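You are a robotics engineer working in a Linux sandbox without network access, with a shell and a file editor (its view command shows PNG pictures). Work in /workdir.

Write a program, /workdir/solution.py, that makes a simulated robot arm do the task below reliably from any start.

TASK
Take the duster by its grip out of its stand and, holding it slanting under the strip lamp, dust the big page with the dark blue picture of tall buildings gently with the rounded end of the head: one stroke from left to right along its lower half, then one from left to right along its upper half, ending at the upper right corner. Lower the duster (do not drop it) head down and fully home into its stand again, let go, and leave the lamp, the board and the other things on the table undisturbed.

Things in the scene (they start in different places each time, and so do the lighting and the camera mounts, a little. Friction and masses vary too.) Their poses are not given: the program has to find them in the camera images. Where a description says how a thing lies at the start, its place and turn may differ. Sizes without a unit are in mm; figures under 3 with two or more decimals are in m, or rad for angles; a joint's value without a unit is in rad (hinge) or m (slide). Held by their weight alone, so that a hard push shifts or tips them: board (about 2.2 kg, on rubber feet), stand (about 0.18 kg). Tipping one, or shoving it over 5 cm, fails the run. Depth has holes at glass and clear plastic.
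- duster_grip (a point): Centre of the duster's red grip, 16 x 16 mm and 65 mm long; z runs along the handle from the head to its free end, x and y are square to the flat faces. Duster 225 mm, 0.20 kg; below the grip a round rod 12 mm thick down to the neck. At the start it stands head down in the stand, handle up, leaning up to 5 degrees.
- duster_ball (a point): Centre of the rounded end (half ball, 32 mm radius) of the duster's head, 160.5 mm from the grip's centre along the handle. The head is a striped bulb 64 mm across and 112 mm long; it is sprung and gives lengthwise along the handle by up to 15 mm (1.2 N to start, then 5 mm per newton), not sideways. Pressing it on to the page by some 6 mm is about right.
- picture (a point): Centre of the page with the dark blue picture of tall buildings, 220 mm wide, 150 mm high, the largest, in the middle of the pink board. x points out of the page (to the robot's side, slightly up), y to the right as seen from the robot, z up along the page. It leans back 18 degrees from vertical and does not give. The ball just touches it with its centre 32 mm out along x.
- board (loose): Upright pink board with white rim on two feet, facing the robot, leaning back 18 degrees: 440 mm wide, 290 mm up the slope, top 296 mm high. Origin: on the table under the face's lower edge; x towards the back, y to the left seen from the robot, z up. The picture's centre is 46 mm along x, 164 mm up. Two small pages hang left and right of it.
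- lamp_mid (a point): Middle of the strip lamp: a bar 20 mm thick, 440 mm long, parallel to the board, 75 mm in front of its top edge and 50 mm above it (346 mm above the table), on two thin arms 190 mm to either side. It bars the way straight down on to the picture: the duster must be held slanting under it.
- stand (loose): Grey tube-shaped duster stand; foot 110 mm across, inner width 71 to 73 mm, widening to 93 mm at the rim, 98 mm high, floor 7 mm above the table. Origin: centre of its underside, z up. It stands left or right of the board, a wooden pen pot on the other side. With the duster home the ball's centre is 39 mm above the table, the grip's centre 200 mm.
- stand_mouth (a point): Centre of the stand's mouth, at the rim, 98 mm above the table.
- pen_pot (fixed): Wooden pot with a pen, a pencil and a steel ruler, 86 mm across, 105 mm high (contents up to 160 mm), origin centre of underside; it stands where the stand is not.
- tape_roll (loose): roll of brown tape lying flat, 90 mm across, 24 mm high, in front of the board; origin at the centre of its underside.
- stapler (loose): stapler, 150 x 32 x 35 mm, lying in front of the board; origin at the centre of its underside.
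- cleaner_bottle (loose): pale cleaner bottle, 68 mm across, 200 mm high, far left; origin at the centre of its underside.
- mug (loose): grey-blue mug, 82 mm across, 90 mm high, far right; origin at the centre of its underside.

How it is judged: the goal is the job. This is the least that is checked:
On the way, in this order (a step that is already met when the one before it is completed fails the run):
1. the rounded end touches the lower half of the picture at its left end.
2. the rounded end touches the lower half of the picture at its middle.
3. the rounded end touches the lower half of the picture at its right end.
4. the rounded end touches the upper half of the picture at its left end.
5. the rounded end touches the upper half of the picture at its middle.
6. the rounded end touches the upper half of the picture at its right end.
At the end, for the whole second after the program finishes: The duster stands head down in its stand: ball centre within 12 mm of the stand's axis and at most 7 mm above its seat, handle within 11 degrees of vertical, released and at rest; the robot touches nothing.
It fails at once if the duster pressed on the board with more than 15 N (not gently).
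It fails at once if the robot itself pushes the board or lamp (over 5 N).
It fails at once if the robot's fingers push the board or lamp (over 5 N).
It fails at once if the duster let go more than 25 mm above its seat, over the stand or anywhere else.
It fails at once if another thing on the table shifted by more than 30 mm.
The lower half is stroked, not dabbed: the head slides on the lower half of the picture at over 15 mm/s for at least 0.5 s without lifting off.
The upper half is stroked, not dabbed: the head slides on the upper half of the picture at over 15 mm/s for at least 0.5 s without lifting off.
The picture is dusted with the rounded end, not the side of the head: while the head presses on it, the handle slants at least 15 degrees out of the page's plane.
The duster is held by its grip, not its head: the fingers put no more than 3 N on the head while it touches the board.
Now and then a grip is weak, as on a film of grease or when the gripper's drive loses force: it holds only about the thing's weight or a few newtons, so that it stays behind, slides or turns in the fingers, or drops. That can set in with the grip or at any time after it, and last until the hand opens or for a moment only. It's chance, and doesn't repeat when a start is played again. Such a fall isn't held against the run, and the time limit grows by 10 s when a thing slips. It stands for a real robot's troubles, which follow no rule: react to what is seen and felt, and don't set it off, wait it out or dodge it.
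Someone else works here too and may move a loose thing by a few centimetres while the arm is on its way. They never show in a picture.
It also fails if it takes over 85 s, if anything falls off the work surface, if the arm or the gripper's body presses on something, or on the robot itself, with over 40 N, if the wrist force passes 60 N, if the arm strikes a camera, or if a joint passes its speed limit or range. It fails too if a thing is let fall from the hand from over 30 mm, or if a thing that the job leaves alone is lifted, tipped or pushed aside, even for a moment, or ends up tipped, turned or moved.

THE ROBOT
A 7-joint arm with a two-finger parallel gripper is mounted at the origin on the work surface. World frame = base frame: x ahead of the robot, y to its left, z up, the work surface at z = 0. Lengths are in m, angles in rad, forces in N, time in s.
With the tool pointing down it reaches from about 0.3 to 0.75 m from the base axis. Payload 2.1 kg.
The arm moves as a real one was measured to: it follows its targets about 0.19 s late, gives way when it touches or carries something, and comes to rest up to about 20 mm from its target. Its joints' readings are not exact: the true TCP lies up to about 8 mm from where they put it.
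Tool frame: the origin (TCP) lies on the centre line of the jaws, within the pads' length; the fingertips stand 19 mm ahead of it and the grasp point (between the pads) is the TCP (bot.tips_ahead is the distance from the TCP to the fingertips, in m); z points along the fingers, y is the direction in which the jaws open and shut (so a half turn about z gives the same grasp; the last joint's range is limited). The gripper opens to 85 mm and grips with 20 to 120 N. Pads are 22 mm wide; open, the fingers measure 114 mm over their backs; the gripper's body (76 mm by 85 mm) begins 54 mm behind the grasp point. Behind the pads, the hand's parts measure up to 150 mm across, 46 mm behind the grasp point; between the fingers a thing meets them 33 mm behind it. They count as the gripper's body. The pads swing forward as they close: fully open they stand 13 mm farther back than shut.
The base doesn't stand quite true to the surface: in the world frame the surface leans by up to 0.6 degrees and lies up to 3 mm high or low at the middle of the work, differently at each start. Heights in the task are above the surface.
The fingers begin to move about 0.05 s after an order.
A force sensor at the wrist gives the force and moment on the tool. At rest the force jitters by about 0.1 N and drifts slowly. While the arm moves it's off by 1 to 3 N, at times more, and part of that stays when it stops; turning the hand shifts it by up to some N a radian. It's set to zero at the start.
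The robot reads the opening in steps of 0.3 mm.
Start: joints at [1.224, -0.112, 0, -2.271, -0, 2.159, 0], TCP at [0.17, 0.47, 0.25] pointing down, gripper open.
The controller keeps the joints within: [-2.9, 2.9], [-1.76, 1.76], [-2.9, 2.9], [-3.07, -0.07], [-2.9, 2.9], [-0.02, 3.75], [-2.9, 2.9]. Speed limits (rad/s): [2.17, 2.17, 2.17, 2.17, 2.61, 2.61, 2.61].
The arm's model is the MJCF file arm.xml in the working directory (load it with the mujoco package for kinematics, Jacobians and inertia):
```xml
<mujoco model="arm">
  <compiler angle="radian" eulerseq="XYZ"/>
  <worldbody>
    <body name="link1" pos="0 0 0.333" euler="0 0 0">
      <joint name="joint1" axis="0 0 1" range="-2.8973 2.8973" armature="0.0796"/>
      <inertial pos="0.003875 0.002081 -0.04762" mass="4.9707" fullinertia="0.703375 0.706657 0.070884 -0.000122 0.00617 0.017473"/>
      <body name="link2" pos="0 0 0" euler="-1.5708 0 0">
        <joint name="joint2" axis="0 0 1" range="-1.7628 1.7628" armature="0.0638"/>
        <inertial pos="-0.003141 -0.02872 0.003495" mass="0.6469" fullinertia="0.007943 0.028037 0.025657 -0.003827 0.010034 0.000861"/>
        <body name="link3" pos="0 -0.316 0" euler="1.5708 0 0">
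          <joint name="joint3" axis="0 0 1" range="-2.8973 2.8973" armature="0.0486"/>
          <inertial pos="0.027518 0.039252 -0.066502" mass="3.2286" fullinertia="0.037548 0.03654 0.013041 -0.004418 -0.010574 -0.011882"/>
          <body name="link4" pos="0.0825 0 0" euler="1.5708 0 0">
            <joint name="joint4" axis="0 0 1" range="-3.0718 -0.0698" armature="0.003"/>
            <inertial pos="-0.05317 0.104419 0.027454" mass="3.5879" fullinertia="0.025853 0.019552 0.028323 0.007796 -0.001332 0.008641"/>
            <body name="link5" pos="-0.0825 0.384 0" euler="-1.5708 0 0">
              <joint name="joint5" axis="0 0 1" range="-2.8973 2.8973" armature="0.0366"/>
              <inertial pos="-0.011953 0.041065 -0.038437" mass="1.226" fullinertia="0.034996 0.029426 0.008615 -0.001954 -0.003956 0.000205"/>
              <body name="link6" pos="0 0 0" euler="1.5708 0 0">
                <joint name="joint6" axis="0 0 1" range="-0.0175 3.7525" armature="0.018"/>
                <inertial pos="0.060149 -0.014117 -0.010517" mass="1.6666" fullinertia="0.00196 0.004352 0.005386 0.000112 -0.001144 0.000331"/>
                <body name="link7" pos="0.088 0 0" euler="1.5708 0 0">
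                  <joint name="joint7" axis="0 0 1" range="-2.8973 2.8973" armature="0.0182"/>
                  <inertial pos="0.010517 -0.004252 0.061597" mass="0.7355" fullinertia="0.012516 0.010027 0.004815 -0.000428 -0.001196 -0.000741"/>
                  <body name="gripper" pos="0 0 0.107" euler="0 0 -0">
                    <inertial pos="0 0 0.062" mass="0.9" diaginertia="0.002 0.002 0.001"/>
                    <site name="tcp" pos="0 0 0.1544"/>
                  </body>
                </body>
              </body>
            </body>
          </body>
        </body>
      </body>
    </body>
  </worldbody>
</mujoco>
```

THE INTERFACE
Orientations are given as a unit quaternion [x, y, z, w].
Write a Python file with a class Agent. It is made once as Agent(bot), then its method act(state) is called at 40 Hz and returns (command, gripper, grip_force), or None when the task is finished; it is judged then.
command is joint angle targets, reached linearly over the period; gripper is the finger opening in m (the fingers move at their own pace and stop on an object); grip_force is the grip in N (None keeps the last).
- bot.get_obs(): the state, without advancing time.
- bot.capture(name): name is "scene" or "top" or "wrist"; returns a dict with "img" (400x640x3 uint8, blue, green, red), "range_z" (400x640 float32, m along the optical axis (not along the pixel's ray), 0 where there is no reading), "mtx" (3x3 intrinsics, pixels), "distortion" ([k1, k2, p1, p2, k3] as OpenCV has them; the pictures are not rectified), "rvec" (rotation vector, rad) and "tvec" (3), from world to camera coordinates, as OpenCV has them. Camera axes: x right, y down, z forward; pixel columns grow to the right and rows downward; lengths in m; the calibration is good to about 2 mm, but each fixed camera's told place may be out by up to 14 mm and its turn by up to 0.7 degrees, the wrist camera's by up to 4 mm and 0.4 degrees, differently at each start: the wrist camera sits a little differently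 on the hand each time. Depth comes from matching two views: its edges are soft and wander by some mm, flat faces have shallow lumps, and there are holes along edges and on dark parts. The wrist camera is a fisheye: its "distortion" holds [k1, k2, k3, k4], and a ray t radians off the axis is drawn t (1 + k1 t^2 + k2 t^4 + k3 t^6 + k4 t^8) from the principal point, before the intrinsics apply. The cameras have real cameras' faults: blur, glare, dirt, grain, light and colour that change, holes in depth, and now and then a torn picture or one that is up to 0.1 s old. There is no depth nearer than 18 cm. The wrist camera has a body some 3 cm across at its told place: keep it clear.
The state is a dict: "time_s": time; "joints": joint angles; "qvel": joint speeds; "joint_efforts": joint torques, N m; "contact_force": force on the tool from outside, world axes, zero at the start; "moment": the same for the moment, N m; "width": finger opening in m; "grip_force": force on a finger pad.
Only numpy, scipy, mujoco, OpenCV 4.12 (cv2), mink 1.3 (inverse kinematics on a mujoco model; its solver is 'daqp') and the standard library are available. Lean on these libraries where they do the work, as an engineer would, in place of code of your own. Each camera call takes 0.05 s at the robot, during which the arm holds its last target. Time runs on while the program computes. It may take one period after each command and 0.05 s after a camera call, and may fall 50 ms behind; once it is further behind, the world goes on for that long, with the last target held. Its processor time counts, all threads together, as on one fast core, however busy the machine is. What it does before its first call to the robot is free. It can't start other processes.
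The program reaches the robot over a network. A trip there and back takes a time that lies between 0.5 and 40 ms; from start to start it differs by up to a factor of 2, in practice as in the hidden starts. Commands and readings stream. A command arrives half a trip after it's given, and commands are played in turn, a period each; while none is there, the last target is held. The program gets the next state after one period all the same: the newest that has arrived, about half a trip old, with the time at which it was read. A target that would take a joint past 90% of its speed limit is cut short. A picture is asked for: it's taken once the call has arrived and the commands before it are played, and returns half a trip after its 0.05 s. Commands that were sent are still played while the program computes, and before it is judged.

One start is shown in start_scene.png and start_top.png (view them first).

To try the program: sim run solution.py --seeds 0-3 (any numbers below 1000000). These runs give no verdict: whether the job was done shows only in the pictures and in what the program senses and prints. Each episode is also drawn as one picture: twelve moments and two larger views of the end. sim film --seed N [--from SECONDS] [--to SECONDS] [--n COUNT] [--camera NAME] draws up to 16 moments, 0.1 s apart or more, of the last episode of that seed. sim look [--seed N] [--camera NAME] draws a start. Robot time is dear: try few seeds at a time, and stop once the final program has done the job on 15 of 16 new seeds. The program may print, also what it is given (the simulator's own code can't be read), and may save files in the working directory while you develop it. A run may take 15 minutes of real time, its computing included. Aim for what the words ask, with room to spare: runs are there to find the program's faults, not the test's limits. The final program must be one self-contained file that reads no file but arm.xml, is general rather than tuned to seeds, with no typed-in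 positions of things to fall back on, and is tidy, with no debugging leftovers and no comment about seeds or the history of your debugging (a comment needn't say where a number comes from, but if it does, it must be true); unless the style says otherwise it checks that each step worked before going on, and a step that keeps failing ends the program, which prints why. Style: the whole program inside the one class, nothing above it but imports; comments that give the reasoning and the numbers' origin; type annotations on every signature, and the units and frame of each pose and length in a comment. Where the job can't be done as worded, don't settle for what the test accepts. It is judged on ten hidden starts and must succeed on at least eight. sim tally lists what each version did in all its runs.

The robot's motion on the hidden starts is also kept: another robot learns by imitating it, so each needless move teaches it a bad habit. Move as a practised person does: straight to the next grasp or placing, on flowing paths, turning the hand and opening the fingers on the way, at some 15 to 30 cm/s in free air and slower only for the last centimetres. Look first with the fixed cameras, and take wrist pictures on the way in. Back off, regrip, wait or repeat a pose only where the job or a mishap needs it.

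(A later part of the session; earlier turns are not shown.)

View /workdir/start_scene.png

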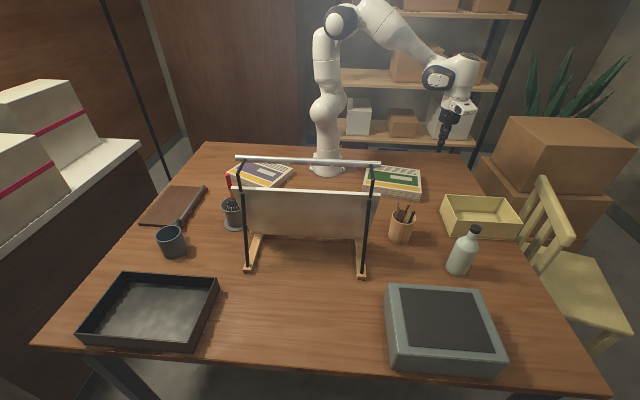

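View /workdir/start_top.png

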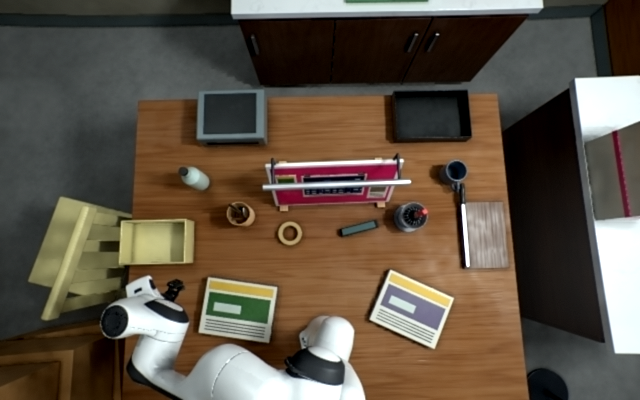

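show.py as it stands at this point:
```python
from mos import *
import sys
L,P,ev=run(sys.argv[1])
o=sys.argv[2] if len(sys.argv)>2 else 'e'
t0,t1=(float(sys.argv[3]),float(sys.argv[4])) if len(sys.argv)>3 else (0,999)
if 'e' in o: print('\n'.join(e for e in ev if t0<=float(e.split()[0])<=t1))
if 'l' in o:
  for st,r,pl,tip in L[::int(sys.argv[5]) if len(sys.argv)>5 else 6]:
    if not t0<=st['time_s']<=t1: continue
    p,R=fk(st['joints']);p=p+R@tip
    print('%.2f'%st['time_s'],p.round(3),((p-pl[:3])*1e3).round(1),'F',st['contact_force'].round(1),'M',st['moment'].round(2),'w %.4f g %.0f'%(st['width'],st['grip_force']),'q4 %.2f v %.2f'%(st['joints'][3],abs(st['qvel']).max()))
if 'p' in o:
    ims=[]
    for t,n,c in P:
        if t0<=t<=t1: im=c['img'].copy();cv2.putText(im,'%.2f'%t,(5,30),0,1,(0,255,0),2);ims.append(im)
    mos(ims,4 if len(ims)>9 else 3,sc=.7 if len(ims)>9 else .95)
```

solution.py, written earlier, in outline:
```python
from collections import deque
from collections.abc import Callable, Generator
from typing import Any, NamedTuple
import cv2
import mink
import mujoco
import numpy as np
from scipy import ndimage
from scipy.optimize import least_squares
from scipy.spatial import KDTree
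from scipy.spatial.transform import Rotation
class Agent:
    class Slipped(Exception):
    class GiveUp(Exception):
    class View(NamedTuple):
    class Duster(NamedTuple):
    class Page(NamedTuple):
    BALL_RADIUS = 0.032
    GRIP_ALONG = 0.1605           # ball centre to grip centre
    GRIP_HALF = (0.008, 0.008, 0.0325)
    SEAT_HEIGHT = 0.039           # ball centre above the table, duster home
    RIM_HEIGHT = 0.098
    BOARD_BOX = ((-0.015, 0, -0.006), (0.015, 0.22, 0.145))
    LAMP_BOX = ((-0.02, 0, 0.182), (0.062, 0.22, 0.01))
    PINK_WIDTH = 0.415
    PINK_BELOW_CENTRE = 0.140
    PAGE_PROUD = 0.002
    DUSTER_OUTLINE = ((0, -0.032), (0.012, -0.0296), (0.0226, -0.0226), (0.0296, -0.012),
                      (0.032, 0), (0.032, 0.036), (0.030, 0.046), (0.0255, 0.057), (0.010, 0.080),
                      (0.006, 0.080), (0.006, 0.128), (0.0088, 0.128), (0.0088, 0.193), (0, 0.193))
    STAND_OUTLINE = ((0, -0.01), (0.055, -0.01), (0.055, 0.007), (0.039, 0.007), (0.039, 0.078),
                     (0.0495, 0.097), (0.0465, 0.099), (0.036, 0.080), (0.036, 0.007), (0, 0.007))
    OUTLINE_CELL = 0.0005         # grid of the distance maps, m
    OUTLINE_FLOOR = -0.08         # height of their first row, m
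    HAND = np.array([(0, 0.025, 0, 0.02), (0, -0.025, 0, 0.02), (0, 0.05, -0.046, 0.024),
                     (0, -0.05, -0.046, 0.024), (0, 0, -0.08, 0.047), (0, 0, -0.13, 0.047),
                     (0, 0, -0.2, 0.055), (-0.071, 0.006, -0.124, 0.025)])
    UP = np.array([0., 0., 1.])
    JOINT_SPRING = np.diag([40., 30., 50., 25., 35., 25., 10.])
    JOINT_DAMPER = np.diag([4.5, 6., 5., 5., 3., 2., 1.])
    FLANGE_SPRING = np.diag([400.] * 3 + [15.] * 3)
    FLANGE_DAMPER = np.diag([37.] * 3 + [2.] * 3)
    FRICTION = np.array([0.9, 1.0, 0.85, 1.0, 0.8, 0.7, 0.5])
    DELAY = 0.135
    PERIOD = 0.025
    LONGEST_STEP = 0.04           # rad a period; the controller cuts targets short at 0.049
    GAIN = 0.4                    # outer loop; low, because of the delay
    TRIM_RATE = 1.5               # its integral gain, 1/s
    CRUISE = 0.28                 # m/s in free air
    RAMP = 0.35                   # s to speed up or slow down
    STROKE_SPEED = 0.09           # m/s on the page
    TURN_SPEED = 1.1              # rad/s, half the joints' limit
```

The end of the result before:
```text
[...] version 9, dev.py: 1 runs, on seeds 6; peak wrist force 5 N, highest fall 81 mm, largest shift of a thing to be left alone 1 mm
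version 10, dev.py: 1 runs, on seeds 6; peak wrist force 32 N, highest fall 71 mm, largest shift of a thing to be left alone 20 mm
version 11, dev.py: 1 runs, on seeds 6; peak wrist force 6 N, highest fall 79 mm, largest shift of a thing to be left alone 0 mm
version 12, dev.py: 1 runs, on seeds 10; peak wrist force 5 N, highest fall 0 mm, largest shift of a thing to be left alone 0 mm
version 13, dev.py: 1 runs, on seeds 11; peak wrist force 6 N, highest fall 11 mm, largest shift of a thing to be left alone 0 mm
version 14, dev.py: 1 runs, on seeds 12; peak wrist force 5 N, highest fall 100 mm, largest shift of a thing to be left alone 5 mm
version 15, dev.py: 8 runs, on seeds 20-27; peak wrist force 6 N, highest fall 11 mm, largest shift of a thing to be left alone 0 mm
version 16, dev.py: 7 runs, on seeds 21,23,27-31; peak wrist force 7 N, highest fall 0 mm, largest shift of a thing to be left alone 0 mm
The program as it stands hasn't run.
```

```bash
cd /workdir && cat devtail.py summ.py; ls data; python show.py 28 e | head -80
```

```text

import pickle, time, os
Base=Agent
class Agent(Base):
    def __init__(s,bot):
        s.L=[];s.P=[];s.ev=[]
        class B:
            tips_ahead=bot.tips_ahead
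            def get_obs(_): return bot.get_obs()
            def capture(_,n):
                c=bot.capture(n);s.P.append((s.now,n,c));return c
        super().__init__(B())
    def say(s,*a):
        with np.printoptions(precision=4,suppress=True,linewidth=200): s.ev.append('%.2f '%s.now+' '.join(str(x) for x in a))
    def act(s,st):
        try: r=super().act(st)
        except Exception:
            import traceback;print(traceback.format_exc());r=None
        if r is not None and 'INJECT' in globals(): r=INJECT(s,st,r)
        s.L.append((st,r,s._planned(s.now-s.DELAY),s.tip.copy()))
        if r is None:
            f='data/run_%d.pkl'%(time.time()*1000%1e9)
            s.P=[(t,n,dict(c,img=cv2.imencode('.jpg',c['img'],[1,97])[1],range_z=cv2.imencode('.png',(c['range_z']*5000).clip(0,65535).astype('u2'))[1])) for t,n,c in s.P]
            pickle.dump((s.L,s.P,s.ev),open(f,'wb'));print(f,'t=%.1f'%s.now,'strokes',s.strokes_done)
        return r
def _w(n):
    f=getattr(Base,n)
    def g(s,*a,**k):
        try: r=f(s,*a,**k)
        except Base.Slipped: s.say(n,'SLIP',s.held and s.held.ball,s.unseen);raise
        if n=='_find_page': s.say(n,r and r.centre,r and r.axes[:,0])
        elif n=='_check_held': s.say(n,r and round(r,4),s.held.ball,s.held.axis)
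        elif n=='_move': s.say(n,a[0],'room %.3f'%s._room([a[0]])[0])
        elif hasattr(r,'send'): s.say('==',n)
        else: s.say(n,r)
        return r
    setattr(Agent,n,g)
for n in '_find_page _find_stand _find_standing _find_flat _check_held _look_again _move _take _close _stroke _put_back _lower _let_go _take_stock _pick_off_table _find_lying _find_in_hand _pinch_spot _find_grip _locate'.split():
    if hasattr(Base,n): _w(n)
from u import *
import sys,re
for s in sys.argv[1:]:
    L,P,ev=pickle.load(open(f'data/r{s}.pkl','rb'))
    num=lambda e:[float(x) for x in re.findall(r'-?\d+\.\d*(?:e-?\d+)?',e)]
    w=[l[0]['width'] for l in L if l[0]['grip_force']>60]
    sq=[round(num(e)[1]*1e3,1) for e in ev if '_check_held' in e and 'SLIP' not in e and 'None' not in e and num(e)[1]!=0]
    st=[num(e)[1:] for e in ev if '_find_stand [' in e];du=[num(e)[1:] for e in ev if '_find_standing D' in e]
    err=max(np.linalg.norm(fk(l[0]['joints'])[0]+fk(l[0]['joints'])[1]@l[3]-l[2][:3]) for l,n in zip(L,L[1:]) if n[0]['time_s']-l[0]['time_s']<.03)
    fl=[(round(np.degrees(np.arctan2(num(e)[2],num(e)[1]))%90),round(num(e)[4],1)) for e in ev if '_find_flat (arr' in e]
    none=[re.search(r'_\w+',e)[0][1:] for e in ev if 'None' in e and 'look' not in e and 'page' not in e]
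    ti=[i for i,e in enumerate(ev) if '_close' in e][0];s0=[num(e)[1:] for e in ev[:ti] if '_find_stand [' in e][-1]
    print(s,'T%.1f'%L[-1][0]['time_s'],'w%.1f'%(np.median(w)*1e3),fl,'sq',sq,'lean0 %.1f end %.1f'%(np.degrees(np.arccos(du[1][5])),np.degrees(np.arccos(du[-1][5]))),'off',((np.array(du[-1][:3])-st[-1]-[0,0,.039])*1e3).round(),'standmv',((np.array(st[-1])-s0)[:2]*1e3).round(),'looks',[round(num(e)[1]*1e3) for e in ev if '_look_again 0' in e and num(e)[1]>.012],'room',min(num(e)[-1] for e in ev[:ti+1] if '_move' in e),'pics',len(P),none,[e for e in ev if 'SLIP' in e])
c0.pkl
c1.pkl
c2.pkl
c3.pkl
c4.pkl
c5.pkl
c6.pkl
c7.pkl
ex4.pkl
k8.pkl
r0.pkl
r1.pkl
r10.pkl
r2.pkl
r20.pkl
r21.pkl
r22.pkl
r23.pkl
r24.pkl
r25.pkl
r26.pkl
r27.pkl
r28.pkl
r29.pkl
r3.pkl
r30.pkl
r31.pkl
r4.pkl
r5.pkl
r6.pkl
r7.pkl
r8.pkl
0.15 _find_page [0.5375 0.07   0.1668] [-0.9508  0.0906  0.2964]
0.15 _find_grip [ 0.5295 -0.2712  0.1928]
0.15 == _take
0.15 _move [ 0.2864 -0.1067  0.3267  0.      0.0011 -0.0402] room 0.150
0.15 _move [ 0.5295 -0.2712  0.3465  0.      0.     -0.0502] room 0.058
0.15 _move [ 0.5295 -0.2712  0.2715  0.      0.     -0.0502] room 0.053
3.58 _find_stand [ 0.5319 -0.2936  0.004 ]
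3.58 _find_standing Duster(ball=array([ 0.5332, -0.2939,  0.045 ]), axis=array([-0.0106,  0.0025,  0.9999]))
3.58 _find_page None None
3.58 _find_flat (array([0.7676, 0.6409, 0.0065]), np.float64(1.148959151494829))
3.58 _look_again 0.02291466878376939
3.84 _find_stand [ 0.5341 -0.2961  0.0054]
3.84 _find_standing Duster(ball=array([ 0.5319, -0.2945,  0.0445]), axis=array([-0.0106,  0.0034,  0.9999]))
3.84 _find_flat (array([0.8677, 0.4971, 0.0076]), np.float64(1.025187290148462))
3.84 _look_again 0.001369537554718708
3.84 _move [ 0.5301 -0.2939  0.214   0.0022 -0.011  -0.5443] room 0.041
4.22 _find_stand [ 0.5313 -0.2934  0.0032]
4.22 _find_standing Duster(ball=array([ 0.532 , -0.2928,  0.0442]), axis=array([-0.0073,  0.0038,  1.    ]))
4.22 _find_flat (array([0.8679, 0.4968, 0.0044]), np.float64(0.7849618384261815))
4.22 _look_again 0.0019149244086406956
4.22 == _close
5.37 _move [ 0.532  -0.2928  0.1752  0.0002 -0.0082 -0.5478] room 0.072
5.85 _check_held 0.0 [-0.0012  0.0004  0.1692] [ 0.0114  0.0132 -0.9998]
5.85 == _stroke
5.85 _move [ 0.3534 -0.1892  0.1748  0.0002 -0.0945 -0.4383] room 0.084
5.85 _move [ 0.495   0.1437  0.1734  0.     -0.4397  0.    ] room 0.022
6.68 _check_held 0.0 [-0.0014  0.0016  0.1694] [ 0.0123 -0.004  -0.9999]
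6.68 _find_page [0.529  0.0569 0.1435] [-0.9603  0.102   0.2596]
6.68 _look_again 0.029131285248779327
7.49 _check_held 0.0 [-0.0013  0.0007  0.1692] [ 0.0106  0.0107 -0.9999]
7.49 _find_page [0.5424 0.0565 0.1712] [-0.9516  0.0882  0.2943]
7.49 _look_again 0.03042007232772295
7.84 _check_held 0.0 [-0.0013  0.0012  0.1693] [ 0.0121  0.0004 -0.9999]
7.84 _find_page [0.5453 0.053  0.1732] [-0.9519  0.0886  0.2934]
7.84 _look_again 0.004312949110790404
8.12 _check_held 0.0 [-0.0014  0.0013  0.1692] [ 0.0116  0.0002 -0.9999]
8.12 _find_page [0.5466 0.0475 0.173 ] [-0.9525  0.0897  0.2909]
8.12 _look_again 0.006561963674188327
8.12 _move [ 0.5177  0.1484  0.1362  0.     -0.4397  0.    ] room -0.005
8.12 _move [ 0.5021 -0.0446  0.1419  0.     -0.4397  0.    ] room -0.006
8.12 _move [ 0.4882 -0.0433  0.1723  0.     -0.4397  0.    ] room 0.017
8.53 _check_held 0.0 [-0.0016  0.0012  0.1692] [ 0.0153  0.0013 -0.9999]
8.53 _find_page [0.5498 0.049  0.1754] [-0.953   0.0905  0.2893]
8.53 _look_again 0.0036654781835441714
9.44 _check_held 0.003 [-0.0032  0.0007  0.1692] [ 0.0237  0.0026 -0.9997]
9.44 _find_page [0.549  0.0491 0.174 ] [-0.9531  0.0886  0.2893]
10.19 _check_held 0.0072 [-0.0039  0.0006  0.1692] [ 0.0293  0.0073 -0.9995]
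10.19 _find_page [0.5472 0.049  0.1734] [-0.9531  0.0889  0.2893]
11.07 _check_held 0.0109 [-0.0046  0.0008  0.1692] [ 0.0354  0.0027 -0.9994]
11.07 _find_page [0.545  0.048  0.1721] [-0.9526  0.0897  0.2909]
11.22 == _stroke
11.22 _move [ 0.4798  0.0542  0.2131  0.     -0.4931  0.    ] room 0.049
11.22 _move [ 0.5262  0.1441  0.2522  0.     -0.5464  0.    ] room 0.024
11.78 _check_held 0.0 [-0.0015  0.0011  0.1691] [ 0.0127  0.001  -0.9999]
11.78 _find_page [0.5438 0.047  0.1683] [-0.9521  0.0907  0.2922]
11.78 _look_again 0.011816978452086468
12.06 _check_held 0.0 [-0.0017  0.0011  0.1692] [ 0.0154  0.0029 -0.9999]
12.06 _find_page [0.5477 0.0481 0.1744] [-0.9523  0.0919  0.291 ]
12.06 _look_again 0.006310241082519341
12.06 _move [ 0.5425  0.1486  0.2121  0.     -0.5464  0.    ] room -0.006
12.06 _move [ 0.5291 -0.0469  0.2276  0.     -0.5464  0.    ] room -0.006
12.06 _move [ 0.5122 -0.0455  0.2565  0.     -0.5464  0.    ] room 0.018
12.46 _check_held 0.0 [-0.0017  0.0008  0.1692] [ 0.0168  0.0053 -0.9998]
12.46 _find_page [0.5501 0.0474 0.1758] [-0.9532  0.0918  0.2881]
12.46 _look_again 0.002766591119666686
13.39 _check_held 0.004 [-0.0032  0.0003  0.1692] [ 0.026   0.0119 -0.9996]
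13.39 _find_page [0.5492 0.047  0.1737] [-0.9532  0.0914  0.2882]
14.15 _check_held 0.0076 [-0.0038  0.0009  0.1692] [ 0.0308  0.0007 -0.9995]
14.15 _find_page [0.5476 0.0468 0.1727] [-0.9526  0.0921  0.29  ]
15.03 _check_held 0.0106 [-0.0041  0.0003  0.1692] [ 0.032   0.0125 -0.9994]
15.03 _find_page [0.5458 0.0449 0.1728] [-0.9519  0.0928  0.2921]
15.20 == _put_back
15.20 _move [ 0.3592 -0.2289  0.2022 -0.01   -0.1349 -0.0007] room 0.109
15.20 _move [ 0.535  -0.2952  0.188  -0.0125 -0.032  -0.0008] room 0.055
15.20 _move [ 0.535  -0.2952  0.141  -0.0125 -0.032  -0.0008] room 0.047
16.95 _check_held 0.0 [-0.0014  0.001   0.1694] [ 0.0114  0.0054 -0.9999]
16.95 _find_stand None
16.95 _look_again None
17.21 _check_held 0.0 [-0.0013  0.0011  0.1694] [ 0.0103  0.0046 -0.9999]
17.21 _find_stand [ 0.53   -0.2951  0.0049]
```

```bash
cd /workdir && cat u.py | head -40; cat > t10.py <<'E'
from u import *
import re,time,importlib,solution
from solution import Agent
class Bot:
    tips_ahead=.019
    def get_obs(s): return dict(time_s=0,joints=np.array([1.224,-.112,0,-2.271,0,2.159,0]),width=.085)
num=lambda e:[float(x) for x in re.findall(r'-?\d+\.\d*(?:e-?\d+)?',e)]
tot=0
for s in range(20,32):
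    L,P,ev=pickle.load(open(f'data/r{s}.pkl','rb'))
    a=Agent(Bot());pg=[num(e)[1:] for e in ev if '_find_page [' in e][5]
    out=np.array(pg[3:]);r=np.cross([0,0,1],out);r/=np.linalg.norm(r)
    a.page=a.Page(np.array(pg[:3]),np.c_[out,r,np.cross(out,r)])
    mv=[(i,np.array(num(e)[1:7])) for i,e in enumerate(ev) if '_move' in e]
    cases=[]
    g=[m for i,m in mv if num(ev[i])[0]<1][-2];cases.append((a.origin.copy(),g,False))
    for tag in('== _stroke','== _put_back'):
        for i,e in enumerate(ev):
            if tag in e:
                t=num(e)[0];same=[m for j,m in mv if j>i and num(ev[j])[0]==t];prev=[m for j,m in mv if j<i][-1]
                if same: cases.append((prev,same[-1] if 'stroke' in tag else same[max(len(same)-2,0)],True))
    o=[]
    for st,g,h in cases:
        a.held=a.Duster(np.array([0,0,.1695]),-a.UP) if h else None;a.tip=a.held.ball if h else np.zeros(3)
        a.origin=st;a.legs=[];t=time.process_time();a._travel(g);t=time.process_time()-t
        T=a._left();way=np.array([a._planned(x) for x in np.linspace(0,T,80)])
        ln=np.linalg.norm(np.diff(way[:,:3],axis=0),axis=1).sum();d=np.linalg.norm(g[:3]-st[:3])
        rm=a._room(way);far=(np.linalg.norm(way[:,:3]-st[:3],axis=1)>.06)&(np.linalg.norm(way[:,:3]-g[:3],axis=1)>.06)
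        ang=0 if len(a.legs)<2 else np.degrees(np.arccos(np.prod([l[3][:3]/np.linalg.norm(l[3][:3]) for l in a.legs],0).sum()))
        o.append('+%3.0f r%2.0f a%3.0f %2.0fms'%((ln-d)*1e3,rm[far].min()*1e3 if far.any() else 0,ang,t*1e3));tot+=ln-d
    print(s,' | '.join(o))
print(tot)
E
python t10.py
```

```text
import numpy as np,cv2,pickle,mujoco
from scipy.spatial.transform import Rotation as Rot
np.set_printoptions(precision=4,suppress=True,linewidth=160)
def load(i): return pickle.load(open(f'data/c{i}.pkl','rb'))
def rays(c,fish):
    uv=np.stack(np.meshgrid(np.arange(640.),np.arange(400.)),-1).reshape(-1,1,2)
    f=cv2.fisheye.undistortPoints if fish else cv2.undistortPoints
    xy=f(uv,c['mtx'],c['distortion']).reshape(400,640,2)
    return np.dstack([xy,np.ones((400,640))])
def cloud(c,fish=False):
    R=cv2.Rodrigues(c['rvec'])[0]
    return (rays(c,fish)*c['range_z'][...,None]-c['tvec'])@R
m=mujoco.MjModel.from_xml_path('arm.xml');d=mujoco.MjData(m)
def fk(q):
    d.qpos[:]=q;mujoco.mj_kinematics(m,d);return d.site_xpos[0].copy(),d.site_xmat[0].reshape(3,3).copy()

def run(s):
    L,P,ev=pickle.load(open(f'data/r{s}.pkl','rb'))
    for t,n,c in P:
        if c['img'].ndim<3: c['img']=cv2.imdecode(c['img'],1);c['range_z']=(cv2.imdecode(c['range_z'],-1)/5000).astype('f4')
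    return L,P,ev
20 +  0 r128 a  0  3ms | +  0 r48 a  0  2ms | +  6 r28 a 31  7ms | + -0 r32 a  0  4ms
21 +  0 r139 a  0  3ms | +  0 r55 a  0  3ms | +  6 r33 a 31 10ms | +  0 r39 a  0  3ms
22 +  0 r227 a  0  4ms | + -0 r23 a  0  3ms | +  6 r30 a 31 10ms | +  3 r29 a 11 11ms
23 + -0 r133 a  0  3ms | +  0 r48 a  0  3ms | +  0 r 0 a  0  3ms | +  6 r16 a 31  9ms | + -0 r28 a  0  3ms
24 + -0 r108 a  0  3ms | +  0 r33 a  0  4ms | +  6 r32 a 31  9ms | + -0 r29 a  0  4ms
25 + 28 r48 a 32 33ms | + 55 r39 a 60 33ms | +  6 r33 a 31 10ms | + 36 r37 a 54 24ms
26 + -0 r120 a  0  3ms | +  8 r32 a 40  9ms | +  6 r32 a 31  9ms | + 18 r30 a 43 26ms
27 + -0 r101 a  0  3ms | +  0 r33 a  0  4ms | + 11 r 0 a 59  9ms | +  6 r27 a 31  9ms | +  0 r32 a  0  4ms
28 + 55 r-0 a 44 39ms | +118 r25 a 83 43ms | +  6 r35 a 31 12ms | +155 r40 a108 41ms
29 + -0 r151 a  0  4ms | +  0 r50 a  0  4ms | +  6 r33 a 31 10ms | +  0 r39 a  0  3ms
30 +  0 r249 a  0  4ms | +  0 r38 a  0  3ms | +  6 r33 a 31  9ms | +  0 r33 a  0  5ms
31 + -0 r203 a  0  3ms | +  0 r59 a  0  4ms | +  6 r36 a 31 14ms | +  0 r56 a  0  5ms
0.557775215963628
```

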